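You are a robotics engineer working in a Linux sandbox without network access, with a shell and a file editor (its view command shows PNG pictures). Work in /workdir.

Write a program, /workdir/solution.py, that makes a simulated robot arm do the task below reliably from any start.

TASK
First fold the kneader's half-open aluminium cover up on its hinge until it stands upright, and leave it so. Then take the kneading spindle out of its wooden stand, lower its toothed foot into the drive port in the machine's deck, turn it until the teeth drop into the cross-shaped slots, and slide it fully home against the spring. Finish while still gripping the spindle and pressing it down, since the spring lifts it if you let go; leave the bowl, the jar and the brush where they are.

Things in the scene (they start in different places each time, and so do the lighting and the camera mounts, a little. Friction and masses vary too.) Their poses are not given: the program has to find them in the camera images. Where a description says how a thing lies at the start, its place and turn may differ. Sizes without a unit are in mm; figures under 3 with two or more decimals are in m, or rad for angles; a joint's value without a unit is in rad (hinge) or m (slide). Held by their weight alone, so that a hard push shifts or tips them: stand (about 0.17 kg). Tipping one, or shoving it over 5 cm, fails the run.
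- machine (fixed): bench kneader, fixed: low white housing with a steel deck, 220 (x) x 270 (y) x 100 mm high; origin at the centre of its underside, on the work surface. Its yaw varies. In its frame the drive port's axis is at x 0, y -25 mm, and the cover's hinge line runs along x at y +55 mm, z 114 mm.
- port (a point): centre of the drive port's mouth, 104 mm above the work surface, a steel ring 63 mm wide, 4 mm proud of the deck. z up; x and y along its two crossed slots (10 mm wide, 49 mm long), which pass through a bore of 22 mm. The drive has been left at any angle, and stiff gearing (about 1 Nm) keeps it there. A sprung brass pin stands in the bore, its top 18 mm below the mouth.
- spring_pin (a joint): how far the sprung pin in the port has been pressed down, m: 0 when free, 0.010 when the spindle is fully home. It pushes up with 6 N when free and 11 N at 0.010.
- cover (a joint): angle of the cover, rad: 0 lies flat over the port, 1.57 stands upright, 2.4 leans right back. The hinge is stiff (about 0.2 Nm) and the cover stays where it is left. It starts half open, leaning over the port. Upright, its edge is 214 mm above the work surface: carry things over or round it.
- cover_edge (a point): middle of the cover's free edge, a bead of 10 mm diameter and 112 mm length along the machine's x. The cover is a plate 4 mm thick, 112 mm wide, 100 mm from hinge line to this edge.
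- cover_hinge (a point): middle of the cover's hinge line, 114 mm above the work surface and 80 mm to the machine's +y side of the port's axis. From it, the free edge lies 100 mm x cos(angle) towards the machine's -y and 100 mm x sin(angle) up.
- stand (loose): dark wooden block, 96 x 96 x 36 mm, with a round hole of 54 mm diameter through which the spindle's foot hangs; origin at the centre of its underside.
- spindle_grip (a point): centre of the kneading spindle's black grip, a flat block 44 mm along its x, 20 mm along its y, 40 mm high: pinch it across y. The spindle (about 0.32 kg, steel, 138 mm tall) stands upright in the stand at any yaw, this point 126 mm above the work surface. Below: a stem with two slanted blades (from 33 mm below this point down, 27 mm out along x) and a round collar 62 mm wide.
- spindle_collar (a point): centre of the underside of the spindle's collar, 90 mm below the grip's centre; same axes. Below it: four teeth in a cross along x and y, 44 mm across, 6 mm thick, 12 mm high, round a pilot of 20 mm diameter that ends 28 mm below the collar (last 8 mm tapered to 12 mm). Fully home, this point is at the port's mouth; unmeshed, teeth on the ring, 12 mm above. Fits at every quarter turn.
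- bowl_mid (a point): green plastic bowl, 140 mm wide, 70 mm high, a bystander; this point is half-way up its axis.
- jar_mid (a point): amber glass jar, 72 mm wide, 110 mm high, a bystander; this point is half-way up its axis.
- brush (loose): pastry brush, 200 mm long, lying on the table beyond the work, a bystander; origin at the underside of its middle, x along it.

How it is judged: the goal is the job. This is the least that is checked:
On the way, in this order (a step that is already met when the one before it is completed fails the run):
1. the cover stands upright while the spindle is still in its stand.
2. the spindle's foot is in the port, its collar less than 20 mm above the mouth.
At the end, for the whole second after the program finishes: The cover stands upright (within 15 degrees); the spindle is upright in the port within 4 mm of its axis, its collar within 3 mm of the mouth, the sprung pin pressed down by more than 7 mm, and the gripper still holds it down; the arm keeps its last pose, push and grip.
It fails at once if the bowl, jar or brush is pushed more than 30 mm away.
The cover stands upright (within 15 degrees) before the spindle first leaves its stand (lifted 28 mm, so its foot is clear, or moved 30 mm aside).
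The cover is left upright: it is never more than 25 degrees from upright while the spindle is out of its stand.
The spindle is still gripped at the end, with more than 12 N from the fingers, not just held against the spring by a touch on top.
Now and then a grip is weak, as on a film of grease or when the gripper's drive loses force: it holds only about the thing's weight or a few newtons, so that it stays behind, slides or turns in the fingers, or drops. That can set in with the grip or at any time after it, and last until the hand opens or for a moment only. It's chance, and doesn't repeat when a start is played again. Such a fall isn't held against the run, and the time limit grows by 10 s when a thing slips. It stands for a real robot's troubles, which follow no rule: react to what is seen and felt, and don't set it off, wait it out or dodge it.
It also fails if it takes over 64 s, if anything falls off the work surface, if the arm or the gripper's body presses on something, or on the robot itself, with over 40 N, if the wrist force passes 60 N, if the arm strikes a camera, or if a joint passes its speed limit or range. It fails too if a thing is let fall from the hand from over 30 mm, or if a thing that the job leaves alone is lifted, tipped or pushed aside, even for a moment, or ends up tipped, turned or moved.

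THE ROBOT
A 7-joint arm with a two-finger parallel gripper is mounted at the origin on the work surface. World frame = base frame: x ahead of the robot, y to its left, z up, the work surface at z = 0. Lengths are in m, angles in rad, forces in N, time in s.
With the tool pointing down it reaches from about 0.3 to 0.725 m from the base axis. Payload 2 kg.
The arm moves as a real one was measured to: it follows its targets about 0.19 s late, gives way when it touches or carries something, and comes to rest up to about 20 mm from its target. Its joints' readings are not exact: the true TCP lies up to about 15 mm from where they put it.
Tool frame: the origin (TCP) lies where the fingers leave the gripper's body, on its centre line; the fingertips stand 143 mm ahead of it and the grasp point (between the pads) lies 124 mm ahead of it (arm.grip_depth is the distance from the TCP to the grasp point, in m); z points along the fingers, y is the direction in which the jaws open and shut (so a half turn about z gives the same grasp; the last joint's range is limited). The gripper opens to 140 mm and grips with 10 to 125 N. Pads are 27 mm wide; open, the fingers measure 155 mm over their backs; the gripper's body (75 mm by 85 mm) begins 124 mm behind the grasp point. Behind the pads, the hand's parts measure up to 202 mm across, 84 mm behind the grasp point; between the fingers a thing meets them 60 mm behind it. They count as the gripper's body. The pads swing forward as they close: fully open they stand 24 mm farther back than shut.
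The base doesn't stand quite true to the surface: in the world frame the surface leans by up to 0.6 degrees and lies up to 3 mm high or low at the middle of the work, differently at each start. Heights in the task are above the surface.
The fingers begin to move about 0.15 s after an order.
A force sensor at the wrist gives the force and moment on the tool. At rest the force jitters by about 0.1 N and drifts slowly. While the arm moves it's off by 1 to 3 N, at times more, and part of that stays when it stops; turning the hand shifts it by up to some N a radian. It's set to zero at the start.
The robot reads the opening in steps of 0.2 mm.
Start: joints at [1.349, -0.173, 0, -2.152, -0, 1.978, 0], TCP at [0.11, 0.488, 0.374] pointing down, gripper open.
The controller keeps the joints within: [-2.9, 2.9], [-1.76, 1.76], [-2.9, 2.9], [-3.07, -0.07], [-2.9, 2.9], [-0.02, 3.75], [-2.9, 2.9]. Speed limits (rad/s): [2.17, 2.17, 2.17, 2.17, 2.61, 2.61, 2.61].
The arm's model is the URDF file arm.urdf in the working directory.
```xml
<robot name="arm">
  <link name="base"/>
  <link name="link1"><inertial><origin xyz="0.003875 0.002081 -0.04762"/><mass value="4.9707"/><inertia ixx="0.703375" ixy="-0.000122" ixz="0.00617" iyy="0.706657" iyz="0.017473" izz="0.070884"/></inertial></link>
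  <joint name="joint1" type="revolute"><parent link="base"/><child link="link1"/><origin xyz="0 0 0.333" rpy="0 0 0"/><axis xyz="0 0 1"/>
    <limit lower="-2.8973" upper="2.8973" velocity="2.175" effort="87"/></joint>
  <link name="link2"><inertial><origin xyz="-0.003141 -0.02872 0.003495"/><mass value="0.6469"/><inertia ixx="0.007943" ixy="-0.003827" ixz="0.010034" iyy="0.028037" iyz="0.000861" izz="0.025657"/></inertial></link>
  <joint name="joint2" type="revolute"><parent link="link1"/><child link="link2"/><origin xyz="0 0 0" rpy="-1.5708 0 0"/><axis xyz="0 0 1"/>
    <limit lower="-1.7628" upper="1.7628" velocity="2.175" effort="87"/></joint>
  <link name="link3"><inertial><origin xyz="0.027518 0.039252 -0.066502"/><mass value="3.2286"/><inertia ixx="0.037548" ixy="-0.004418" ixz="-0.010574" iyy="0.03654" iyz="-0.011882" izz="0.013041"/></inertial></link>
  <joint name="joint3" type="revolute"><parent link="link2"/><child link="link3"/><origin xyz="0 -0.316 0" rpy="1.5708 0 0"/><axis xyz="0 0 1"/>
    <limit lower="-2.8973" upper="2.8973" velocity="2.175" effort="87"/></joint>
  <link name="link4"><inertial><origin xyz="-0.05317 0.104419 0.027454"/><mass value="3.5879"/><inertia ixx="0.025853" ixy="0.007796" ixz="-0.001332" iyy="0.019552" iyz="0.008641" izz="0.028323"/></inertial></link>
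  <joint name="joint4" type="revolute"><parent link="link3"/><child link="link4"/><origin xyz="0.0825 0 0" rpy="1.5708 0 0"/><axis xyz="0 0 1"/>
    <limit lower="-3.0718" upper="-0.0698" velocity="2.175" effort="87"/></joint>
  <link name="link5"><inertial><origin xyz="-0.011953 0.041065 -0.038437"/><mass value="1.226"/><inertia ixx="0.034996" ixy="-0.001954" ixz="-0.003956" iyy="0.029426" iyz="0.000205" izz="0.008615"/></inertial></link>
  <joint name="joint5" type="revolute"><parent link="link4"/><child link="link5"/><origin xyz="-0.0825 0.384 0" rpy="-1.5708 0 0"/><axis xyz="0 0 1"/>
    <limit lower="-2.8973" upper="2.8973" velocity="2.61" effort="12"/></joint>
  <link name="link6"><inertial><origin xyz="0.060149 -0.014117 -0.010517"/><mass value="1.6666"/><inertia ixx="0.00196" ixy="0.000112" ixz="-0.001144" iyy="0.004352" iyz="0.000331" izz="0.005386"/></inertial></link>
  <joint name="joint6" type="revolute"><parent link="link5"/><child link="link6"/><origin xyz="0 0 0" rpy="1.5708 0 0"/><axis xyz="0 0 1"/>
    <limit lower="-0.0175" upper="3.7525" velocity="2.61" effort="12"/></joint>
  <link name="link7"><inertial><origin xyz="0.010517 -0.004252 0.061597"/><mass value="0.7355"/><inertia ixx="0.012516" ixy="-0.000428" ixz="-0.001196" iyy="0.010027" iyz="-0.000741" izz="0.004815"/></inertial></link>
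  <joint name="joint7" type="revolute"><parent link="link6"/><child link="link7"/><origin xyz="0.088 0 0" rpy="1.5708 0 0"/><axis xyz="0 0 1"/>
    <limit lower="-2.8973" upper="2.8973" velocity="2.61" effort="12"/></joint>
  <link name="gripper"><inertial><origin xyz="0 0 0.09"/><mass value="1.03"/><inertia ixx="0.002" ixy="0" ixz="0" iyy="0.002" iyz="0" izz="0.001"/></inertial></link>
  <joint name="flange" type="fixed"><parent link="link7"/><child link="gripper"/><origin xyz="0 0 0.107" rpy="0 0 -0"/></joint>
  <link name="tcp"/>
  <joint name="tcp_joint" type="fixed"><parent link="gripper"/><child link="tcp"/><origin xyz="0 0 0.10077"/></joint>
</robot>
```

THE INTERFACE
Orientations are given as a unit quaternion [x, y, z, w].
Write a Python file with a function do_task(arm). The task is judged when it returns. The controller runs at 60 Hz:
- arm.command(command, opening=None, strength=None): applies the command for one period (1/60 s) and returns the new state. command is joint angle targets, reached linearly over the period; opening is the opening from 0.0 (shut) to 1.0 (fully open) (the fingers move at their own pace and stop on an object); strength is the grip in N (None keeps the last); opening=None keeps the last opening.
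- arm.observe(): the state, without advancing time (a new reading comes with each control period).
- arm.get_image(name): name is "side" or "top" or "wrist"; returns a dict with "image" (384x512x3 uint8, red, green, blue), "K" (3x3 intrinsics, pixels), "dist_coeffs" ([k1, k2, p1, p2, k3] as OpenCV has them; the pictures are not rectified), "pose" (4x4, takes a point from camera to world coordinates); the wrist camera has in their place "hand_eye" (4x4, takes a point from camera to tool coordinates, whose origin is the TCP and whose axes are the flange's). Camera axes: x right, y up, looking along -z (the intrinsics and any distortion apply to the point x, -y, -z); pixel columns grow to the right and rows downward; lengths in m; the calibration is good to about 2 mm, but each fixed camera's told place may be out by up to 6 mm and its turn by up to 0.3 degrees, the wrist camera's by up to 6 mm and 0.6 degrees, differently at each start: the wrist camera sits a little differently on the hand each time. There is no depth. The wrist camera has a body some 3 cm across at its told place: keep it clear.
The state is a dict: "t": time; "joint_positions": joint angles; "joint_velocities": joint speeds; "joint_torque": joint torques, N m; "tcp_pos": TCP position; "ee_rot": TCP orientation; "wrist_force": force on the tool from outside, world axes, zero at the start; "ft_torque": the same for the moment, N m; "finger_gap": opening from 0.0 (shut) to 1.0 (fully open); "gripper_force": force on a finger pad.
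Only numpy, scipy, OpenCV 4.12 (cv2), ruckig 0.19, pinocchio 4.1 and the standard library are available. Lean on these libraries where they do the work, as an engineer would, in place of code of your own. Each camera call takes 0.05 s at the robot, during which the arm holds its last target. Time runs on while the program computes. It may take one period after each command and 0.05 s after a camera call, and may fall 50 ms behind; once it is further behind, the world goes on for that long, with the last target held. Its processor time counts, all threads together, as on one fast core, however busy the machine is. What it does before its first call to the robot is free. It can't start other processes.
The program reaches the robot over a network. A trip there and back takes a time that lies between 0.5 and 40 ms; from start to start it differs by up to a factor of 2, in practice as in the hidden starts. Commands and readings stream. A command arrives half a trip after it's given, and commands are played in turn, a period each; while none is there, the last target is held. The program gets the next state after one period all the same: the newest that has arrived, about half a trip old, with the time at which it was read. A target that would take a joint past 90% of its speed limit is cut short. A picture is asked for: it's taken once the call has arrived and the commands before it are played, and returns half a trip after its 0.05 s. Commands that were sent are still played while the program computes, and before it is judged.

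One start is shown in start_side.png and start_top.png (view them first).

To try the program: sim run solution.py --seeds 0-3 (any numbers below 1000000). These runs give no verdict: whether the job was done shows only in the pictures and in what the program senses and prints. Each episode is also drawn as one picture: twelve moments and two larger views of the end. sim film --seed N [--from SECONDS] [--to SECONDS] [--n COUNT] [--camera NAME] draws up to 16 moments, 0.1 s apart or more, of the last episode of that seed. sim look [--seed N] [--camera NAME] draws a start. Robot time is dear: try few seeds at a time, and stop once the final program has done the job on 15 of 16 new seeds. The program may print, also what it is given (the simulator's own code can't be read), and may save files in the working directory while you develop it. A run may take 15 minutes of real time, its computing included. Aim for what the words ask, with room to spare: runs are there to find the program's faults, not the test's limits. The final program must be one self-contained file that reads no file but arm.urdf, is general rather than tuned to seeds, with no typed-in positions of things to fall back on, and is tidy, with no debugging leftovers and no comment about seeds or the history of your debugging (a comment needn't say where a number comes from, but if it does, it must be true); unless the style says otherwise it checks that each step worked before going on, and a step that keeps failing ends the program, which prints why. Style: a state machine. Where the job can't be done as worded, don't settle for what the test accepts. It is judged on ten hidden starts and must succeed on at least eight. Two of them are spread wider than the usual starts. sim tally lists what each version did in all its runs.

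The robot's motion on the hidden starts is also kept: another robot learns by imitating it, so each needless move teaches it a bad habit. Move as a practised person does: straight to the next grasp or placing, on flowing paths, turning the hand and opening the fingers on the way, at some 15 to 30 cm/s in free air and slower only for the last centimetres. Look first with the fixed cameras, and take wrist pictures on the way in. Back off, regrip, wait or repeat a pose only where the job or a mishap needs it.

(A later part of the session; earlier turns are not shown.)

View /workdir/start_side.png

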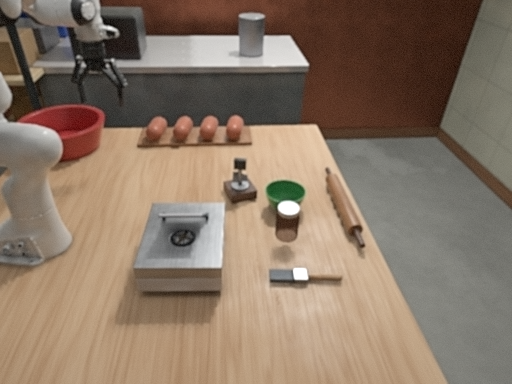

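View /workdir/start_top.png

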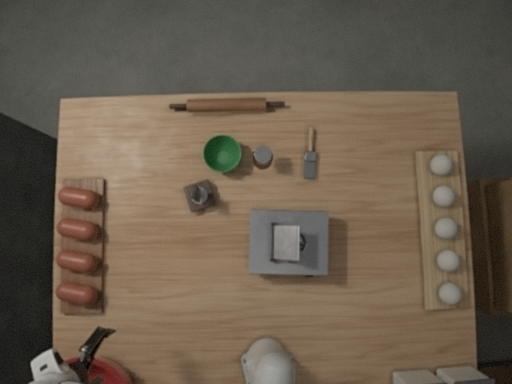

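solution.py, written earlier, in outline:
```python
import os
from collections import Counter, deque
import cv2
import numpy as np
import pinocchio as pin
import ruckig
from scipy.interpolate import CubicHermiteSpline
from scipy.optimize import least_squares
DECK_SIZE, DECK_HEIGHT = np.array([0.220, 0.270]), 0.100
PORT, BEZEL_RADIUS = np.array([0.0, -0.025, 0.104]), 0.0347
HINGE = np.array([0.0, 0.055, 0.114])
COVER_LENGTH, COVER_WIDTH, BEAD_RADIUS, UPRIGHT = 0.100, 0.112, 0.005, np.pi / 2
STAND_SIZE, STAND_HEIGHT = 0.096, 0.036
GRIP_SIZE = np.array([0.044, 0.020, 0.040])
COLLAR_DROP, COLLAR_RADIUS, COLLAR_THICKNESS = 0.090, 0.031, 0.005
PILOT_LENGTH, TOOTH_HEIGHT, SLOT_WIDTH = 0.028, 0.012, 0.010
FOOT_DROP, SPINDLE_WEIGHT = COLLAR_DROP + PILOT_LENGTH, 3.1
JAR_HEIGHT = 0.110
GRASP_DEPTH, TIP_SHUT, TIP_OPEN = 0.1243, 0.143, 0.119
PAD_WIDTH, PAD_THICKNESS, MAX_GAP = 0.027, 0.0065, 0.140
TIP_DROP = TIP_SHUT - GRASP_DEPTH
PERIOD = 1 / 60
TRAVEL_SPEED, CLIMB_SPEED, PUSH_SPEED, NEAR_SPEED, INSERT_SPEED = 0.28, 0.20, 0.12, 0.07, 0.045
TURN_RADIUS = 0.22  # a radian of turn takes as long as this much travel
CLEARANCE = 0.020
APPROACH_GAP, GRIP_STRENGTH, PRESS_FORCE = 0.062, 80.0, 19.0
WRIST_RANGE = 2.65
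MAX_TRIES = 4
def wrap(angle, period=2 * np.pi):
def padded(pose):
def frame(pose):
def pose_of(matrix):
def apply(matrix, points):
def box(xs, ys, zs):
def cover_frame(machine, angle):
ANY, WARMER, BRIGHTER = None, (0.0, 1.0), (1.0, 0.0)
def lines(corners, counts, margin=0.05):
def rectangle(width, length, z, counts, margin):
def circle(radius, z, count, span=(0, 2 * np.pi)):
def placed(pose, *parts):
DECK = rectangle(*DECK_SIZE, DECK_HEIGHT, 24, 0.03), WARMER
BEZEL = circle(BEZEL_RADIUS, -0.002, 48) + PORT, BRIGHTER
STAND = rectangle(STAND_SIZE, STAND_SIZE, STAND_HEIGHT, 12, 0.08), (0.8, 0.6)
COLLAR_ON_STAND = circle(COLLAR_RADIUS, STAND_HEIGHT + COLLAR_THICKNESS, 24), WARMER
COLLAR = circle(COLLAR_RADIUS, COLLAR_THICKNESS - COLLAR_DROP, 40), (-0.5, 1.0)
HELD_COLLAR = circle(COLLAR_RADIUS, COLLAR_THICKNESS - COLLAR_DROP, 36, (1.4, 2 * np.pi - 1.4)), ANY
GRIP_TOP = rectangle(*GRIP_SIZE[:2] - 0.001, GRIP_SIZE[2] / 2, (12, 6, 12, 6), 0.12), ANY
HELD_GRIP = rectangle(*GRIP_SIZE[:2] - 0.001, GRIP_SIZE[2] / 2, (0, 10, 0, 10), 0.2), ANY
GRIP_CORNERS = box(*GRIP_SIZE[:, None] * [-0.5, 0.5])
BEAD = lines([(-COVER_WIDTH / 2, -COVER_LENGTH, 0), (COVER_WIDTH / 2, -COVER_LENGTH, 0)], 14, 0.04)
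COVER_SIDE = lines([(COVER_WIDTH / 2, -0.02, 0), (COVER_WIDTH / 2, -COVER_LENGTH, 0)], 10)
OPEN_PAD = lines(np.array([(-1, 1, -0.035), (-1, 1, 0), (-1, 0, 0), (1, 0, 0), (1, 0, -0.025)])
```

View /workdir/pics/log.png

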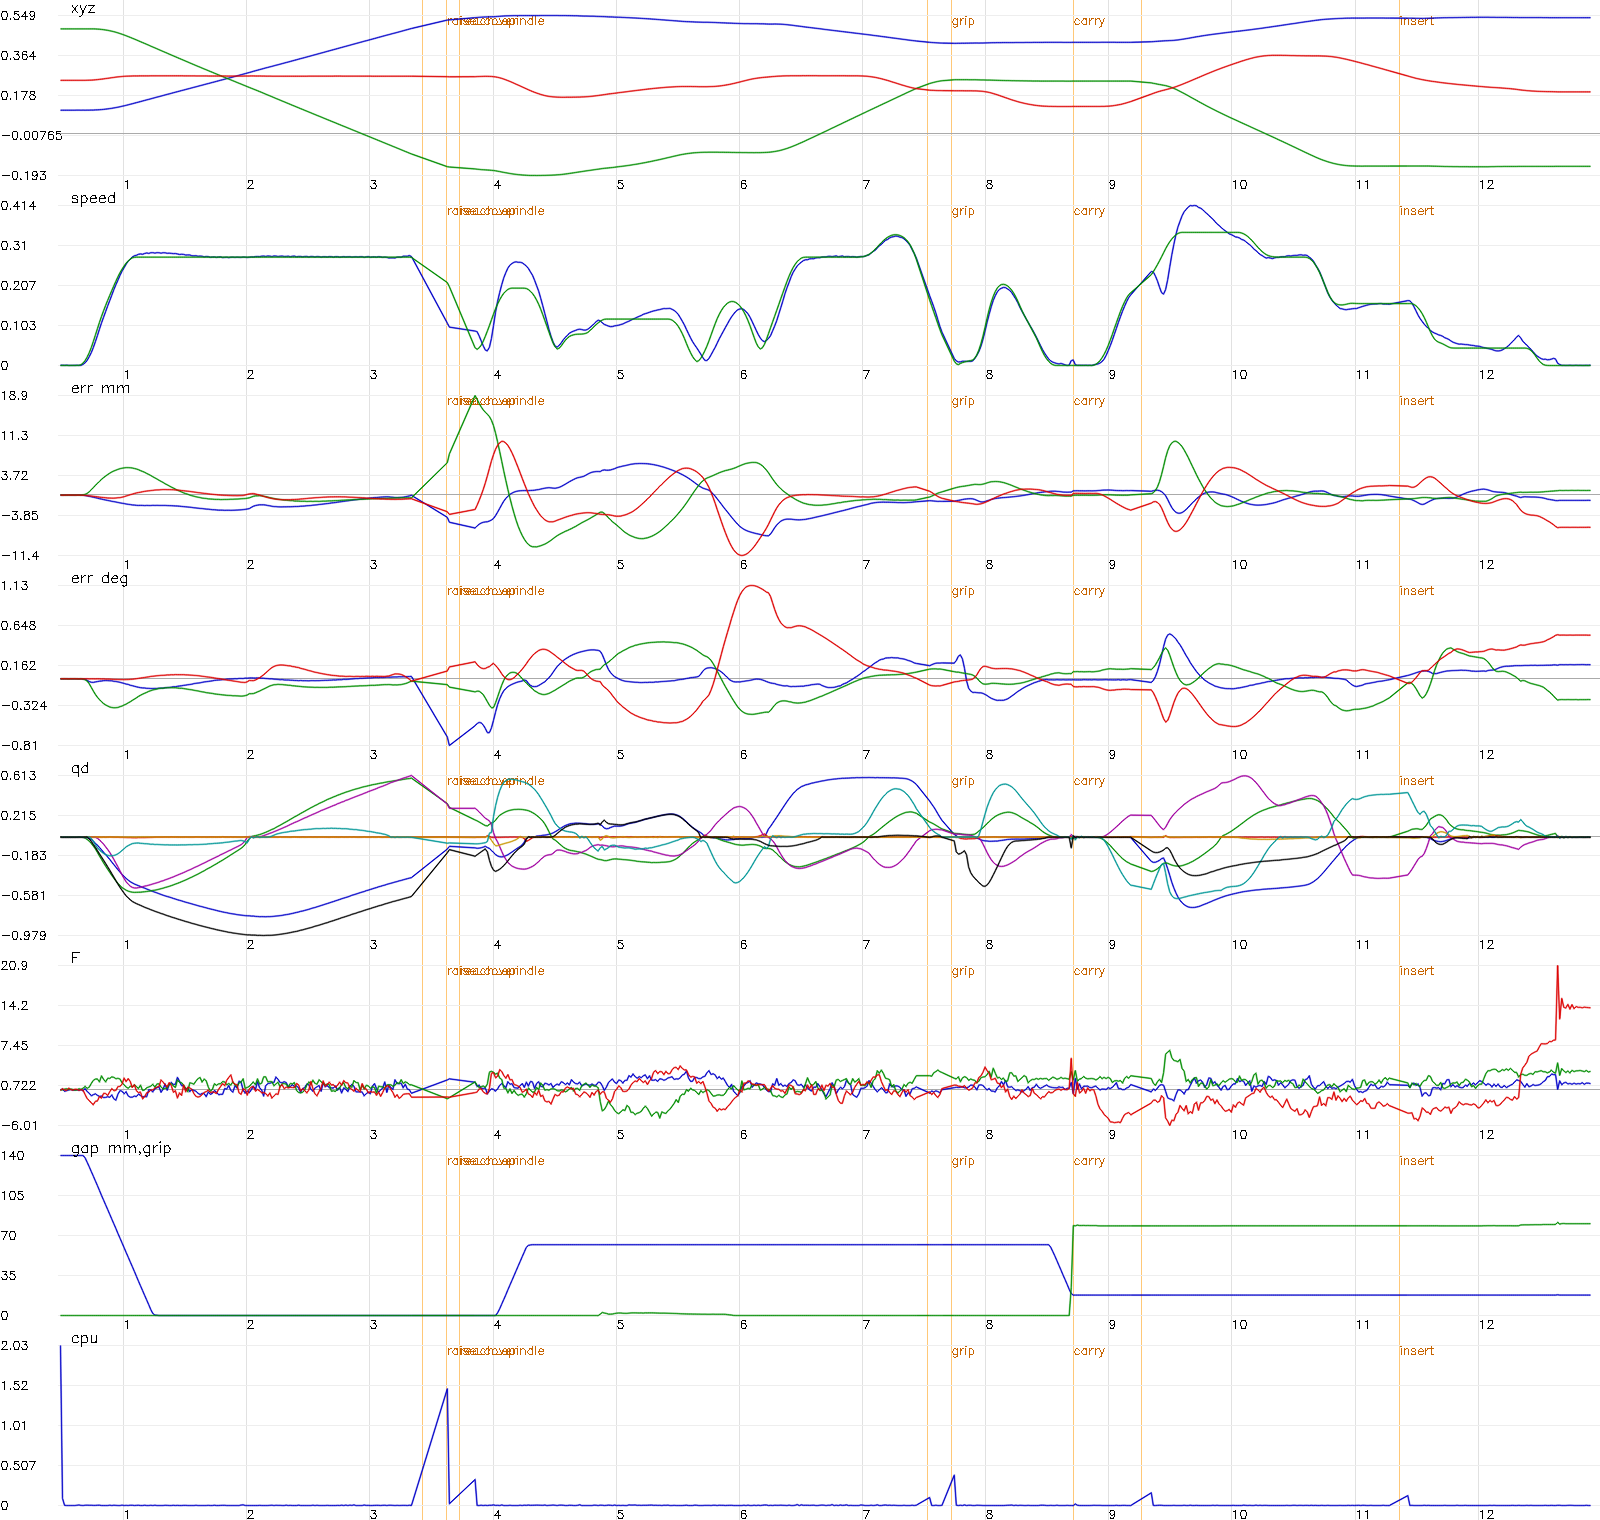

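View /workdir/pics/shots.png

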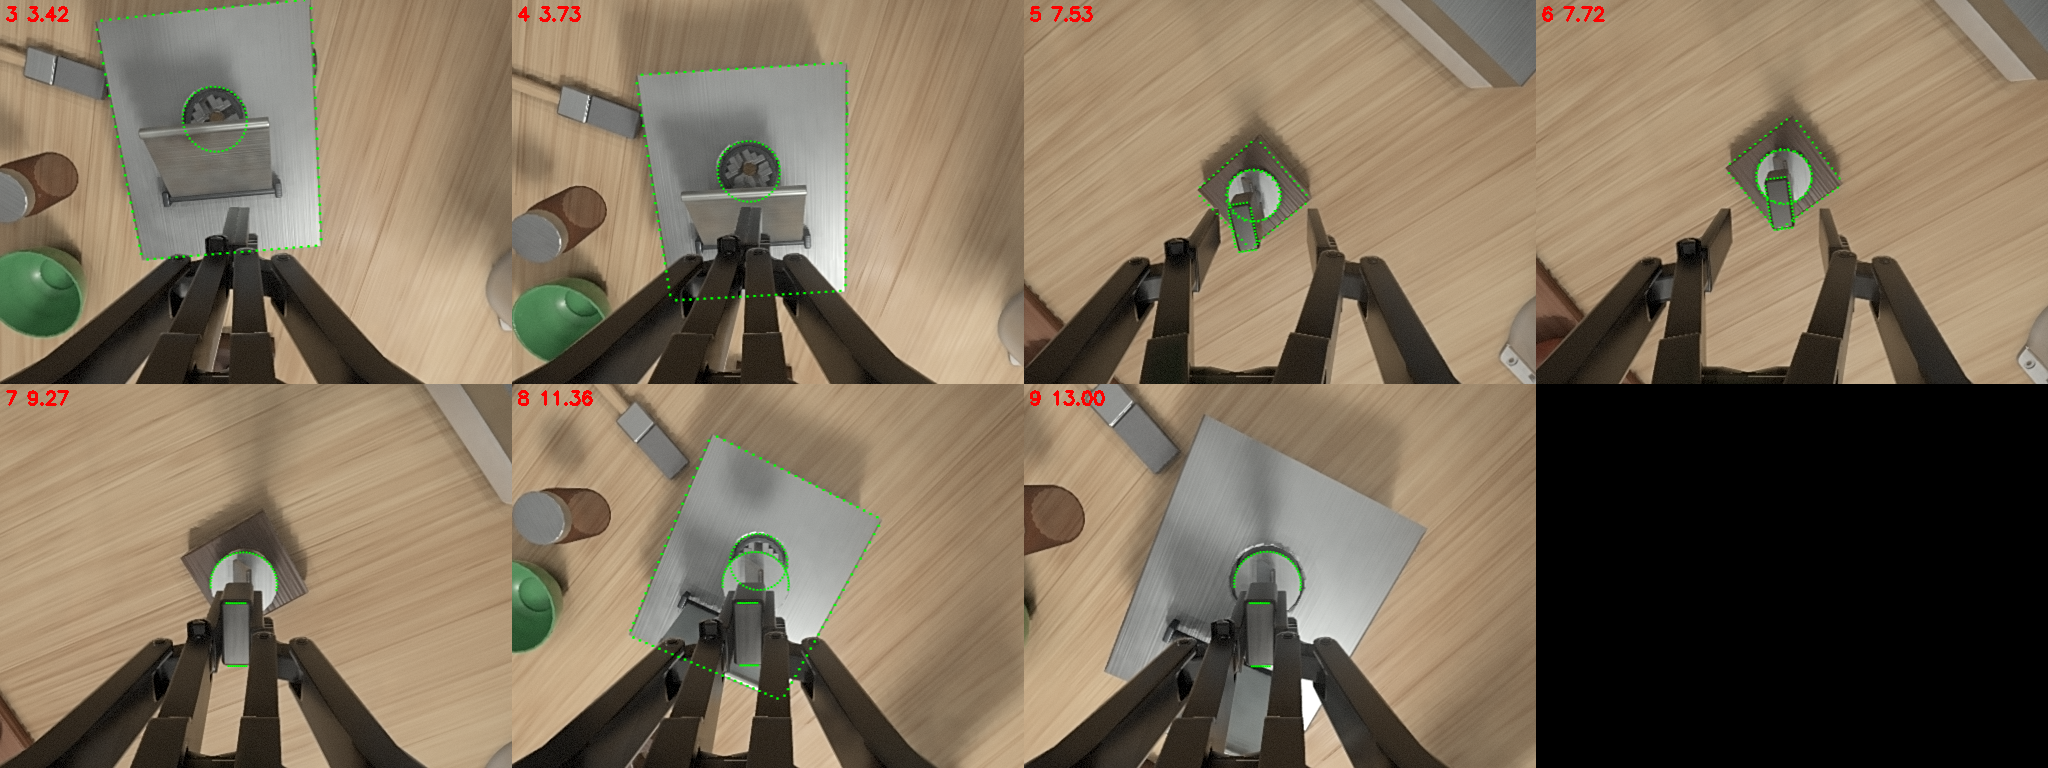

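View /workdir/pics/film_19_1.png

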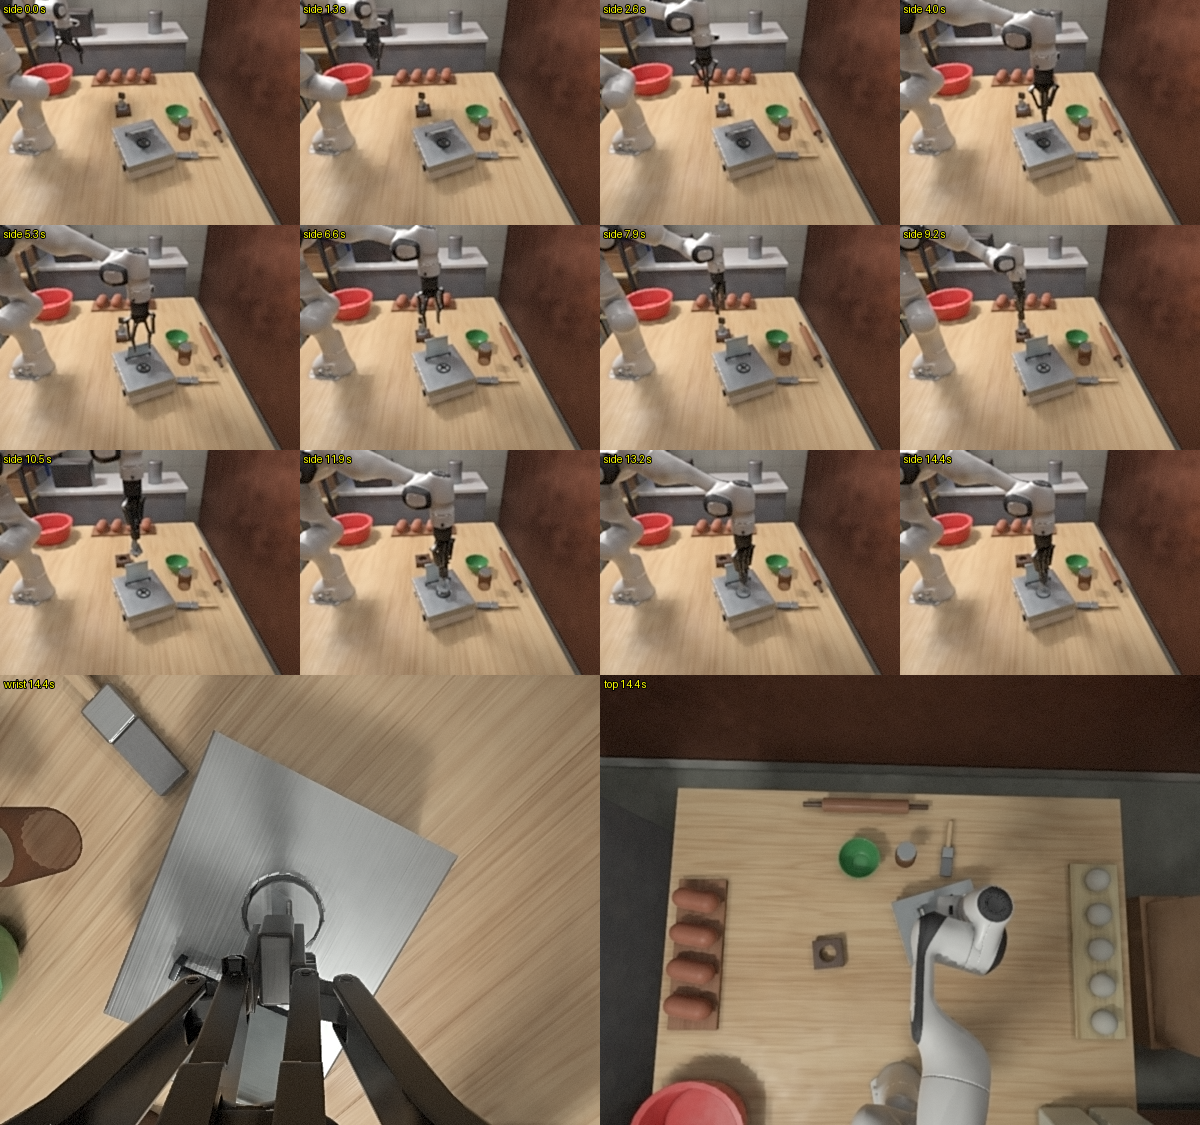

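```bash
cd /workdir; cat > dev/prof.py <<'E'
import sys,pickle,time,cProfile,pstats,resource; sys.path.insert(0,'.')
from solution import *
R=pickle.load(open('data/r1.pkl','rb')); S=R['shots']
def T(name,f):
    a=resource.getrusage(0); t=time.perf_counter(); r=f(); b=resource.getrusage(0); print(f'{name:14} wall {1e3*(time.perf_counter()-t):6.1f} user {1e3*(b.ru_utime-a.ru_utime):6.1f} sys {1e3*(b.ru_stime-a.ru_stime):6.1f} faults {b.ru_minflt-a.ru_minflt}'); return r
def go():
    top,side=T('pics',lambda:[Picture(s[1],s[1]['pose']) for s in S[:2]])
    m,_=T('machine',lambda:find_machine(top)); st,_=T('stand',lambda:find_stand(top,m)); T('spindle',lambda:find_spindle(top,side,st)); T('cover',lambda:see_cover(top,m))
    he=T('he',lambda:correct_hand_eye(S[2][1])); k=Kinematics(); cal=Calibration(k,he,m); q=S[3][2]['joint_positions']
    p=T('pic',lambda:Picture(S[3][1],cal.camera(q)).without(*finger_bodies(k.tool(q),0)))
    mm,_=T('see_machine',lambda:see_machine(p,m,.6,36)); T('cover',lambda:see_cover(p,mm)); T('slots',lambda:see_slots(p,mm)); T('cal',lambda:cal.add(q,.2,mm));T('cal',lambda:cal.add(q,.2,mm))
go(); print(); go()
E
python dev/prof.py; python - <<'E'
import pickle,cv2,numpy as np
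R=pickle.load(open('/workdir/data/r1.pkl','rb')); ims=[]
for i in (7,8,9):
    im=cv2.resize(R['shots'][i][1]['image'][150:300,190:295,::-1],None,fx=6,fy=6,interpolation=cv2.INTER_CUBIC)
    f=[f for f in R['fits'] if f[0]==i][0]
    for p in f[1]: cv2.circle(im,tuple(np.int32((p-[190,150]+.5)*6)),1,(0,255,0),-1)
    ims.append(im)
cv2.imwrite('/workdir/pics/z.png',np.hstack(ims))
E
```

View /workdir/pics/z.png

```text
pics           wall   16.7 user    4.6 sys   12.1 faults 3103
machine        wall   11.8 user   11.7 sys    0.0 faults 814
stand          wall  100.7 user   97.0 sys    3.6 faults 693
spindle        wall   37.3 user   37.2 sys    0.1 faults 11
cover          wall   28.3 user   28.2 sys    0.0 faults 10
he             wall   19.4 user   11.4 sys    7.9 faults 1488
pic            wall    8.6 user    8.6 sys    0.0 faults 1511
see_machine    wall   22.0 user   21.9 sys    0.0 faults 837
cover          wall   32.0 user   32.0 sys    0.0 faults 0
slots          wall    3.9 user    3.9 sys    0.0 faults 648
cal            wall    8.4 user   14.9 sys    0.0 faults 2
cal            wall   11.2 user   23.1 sys    0.0 faults 1

pics           wall   13.0 user   25.0 sys    0.0 faults 2240
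machine        wall   10.6 user   22.6 sys    0.0 faults 748
stand          wall   95.6 user  157.0 sys    0.0 faults 664
spindle        wall   38.2 user   38.1 sys    0.0 faults 47
cover          wall   31.1 user   31.1 sys    0.0 faults 0
he             wall   20.7 user   20.7 sys    0.0 faults 1457
pic            wall    8.0 user    8.0 sys    0.0 faults 1507
see_machine    wall   22.2 user   22.1 sys    0.0 faults 837
cover          wall   31.2 user   31.2 sys    0.0 faults 0
slots          wall    5.0 user    5.0 sys    0.0 faults 508
cal            wall    8.0 user   13.5 sys    0.0 faults 0
cal            wall   10.8 user   22.8 sys    0.0 faults 0
```

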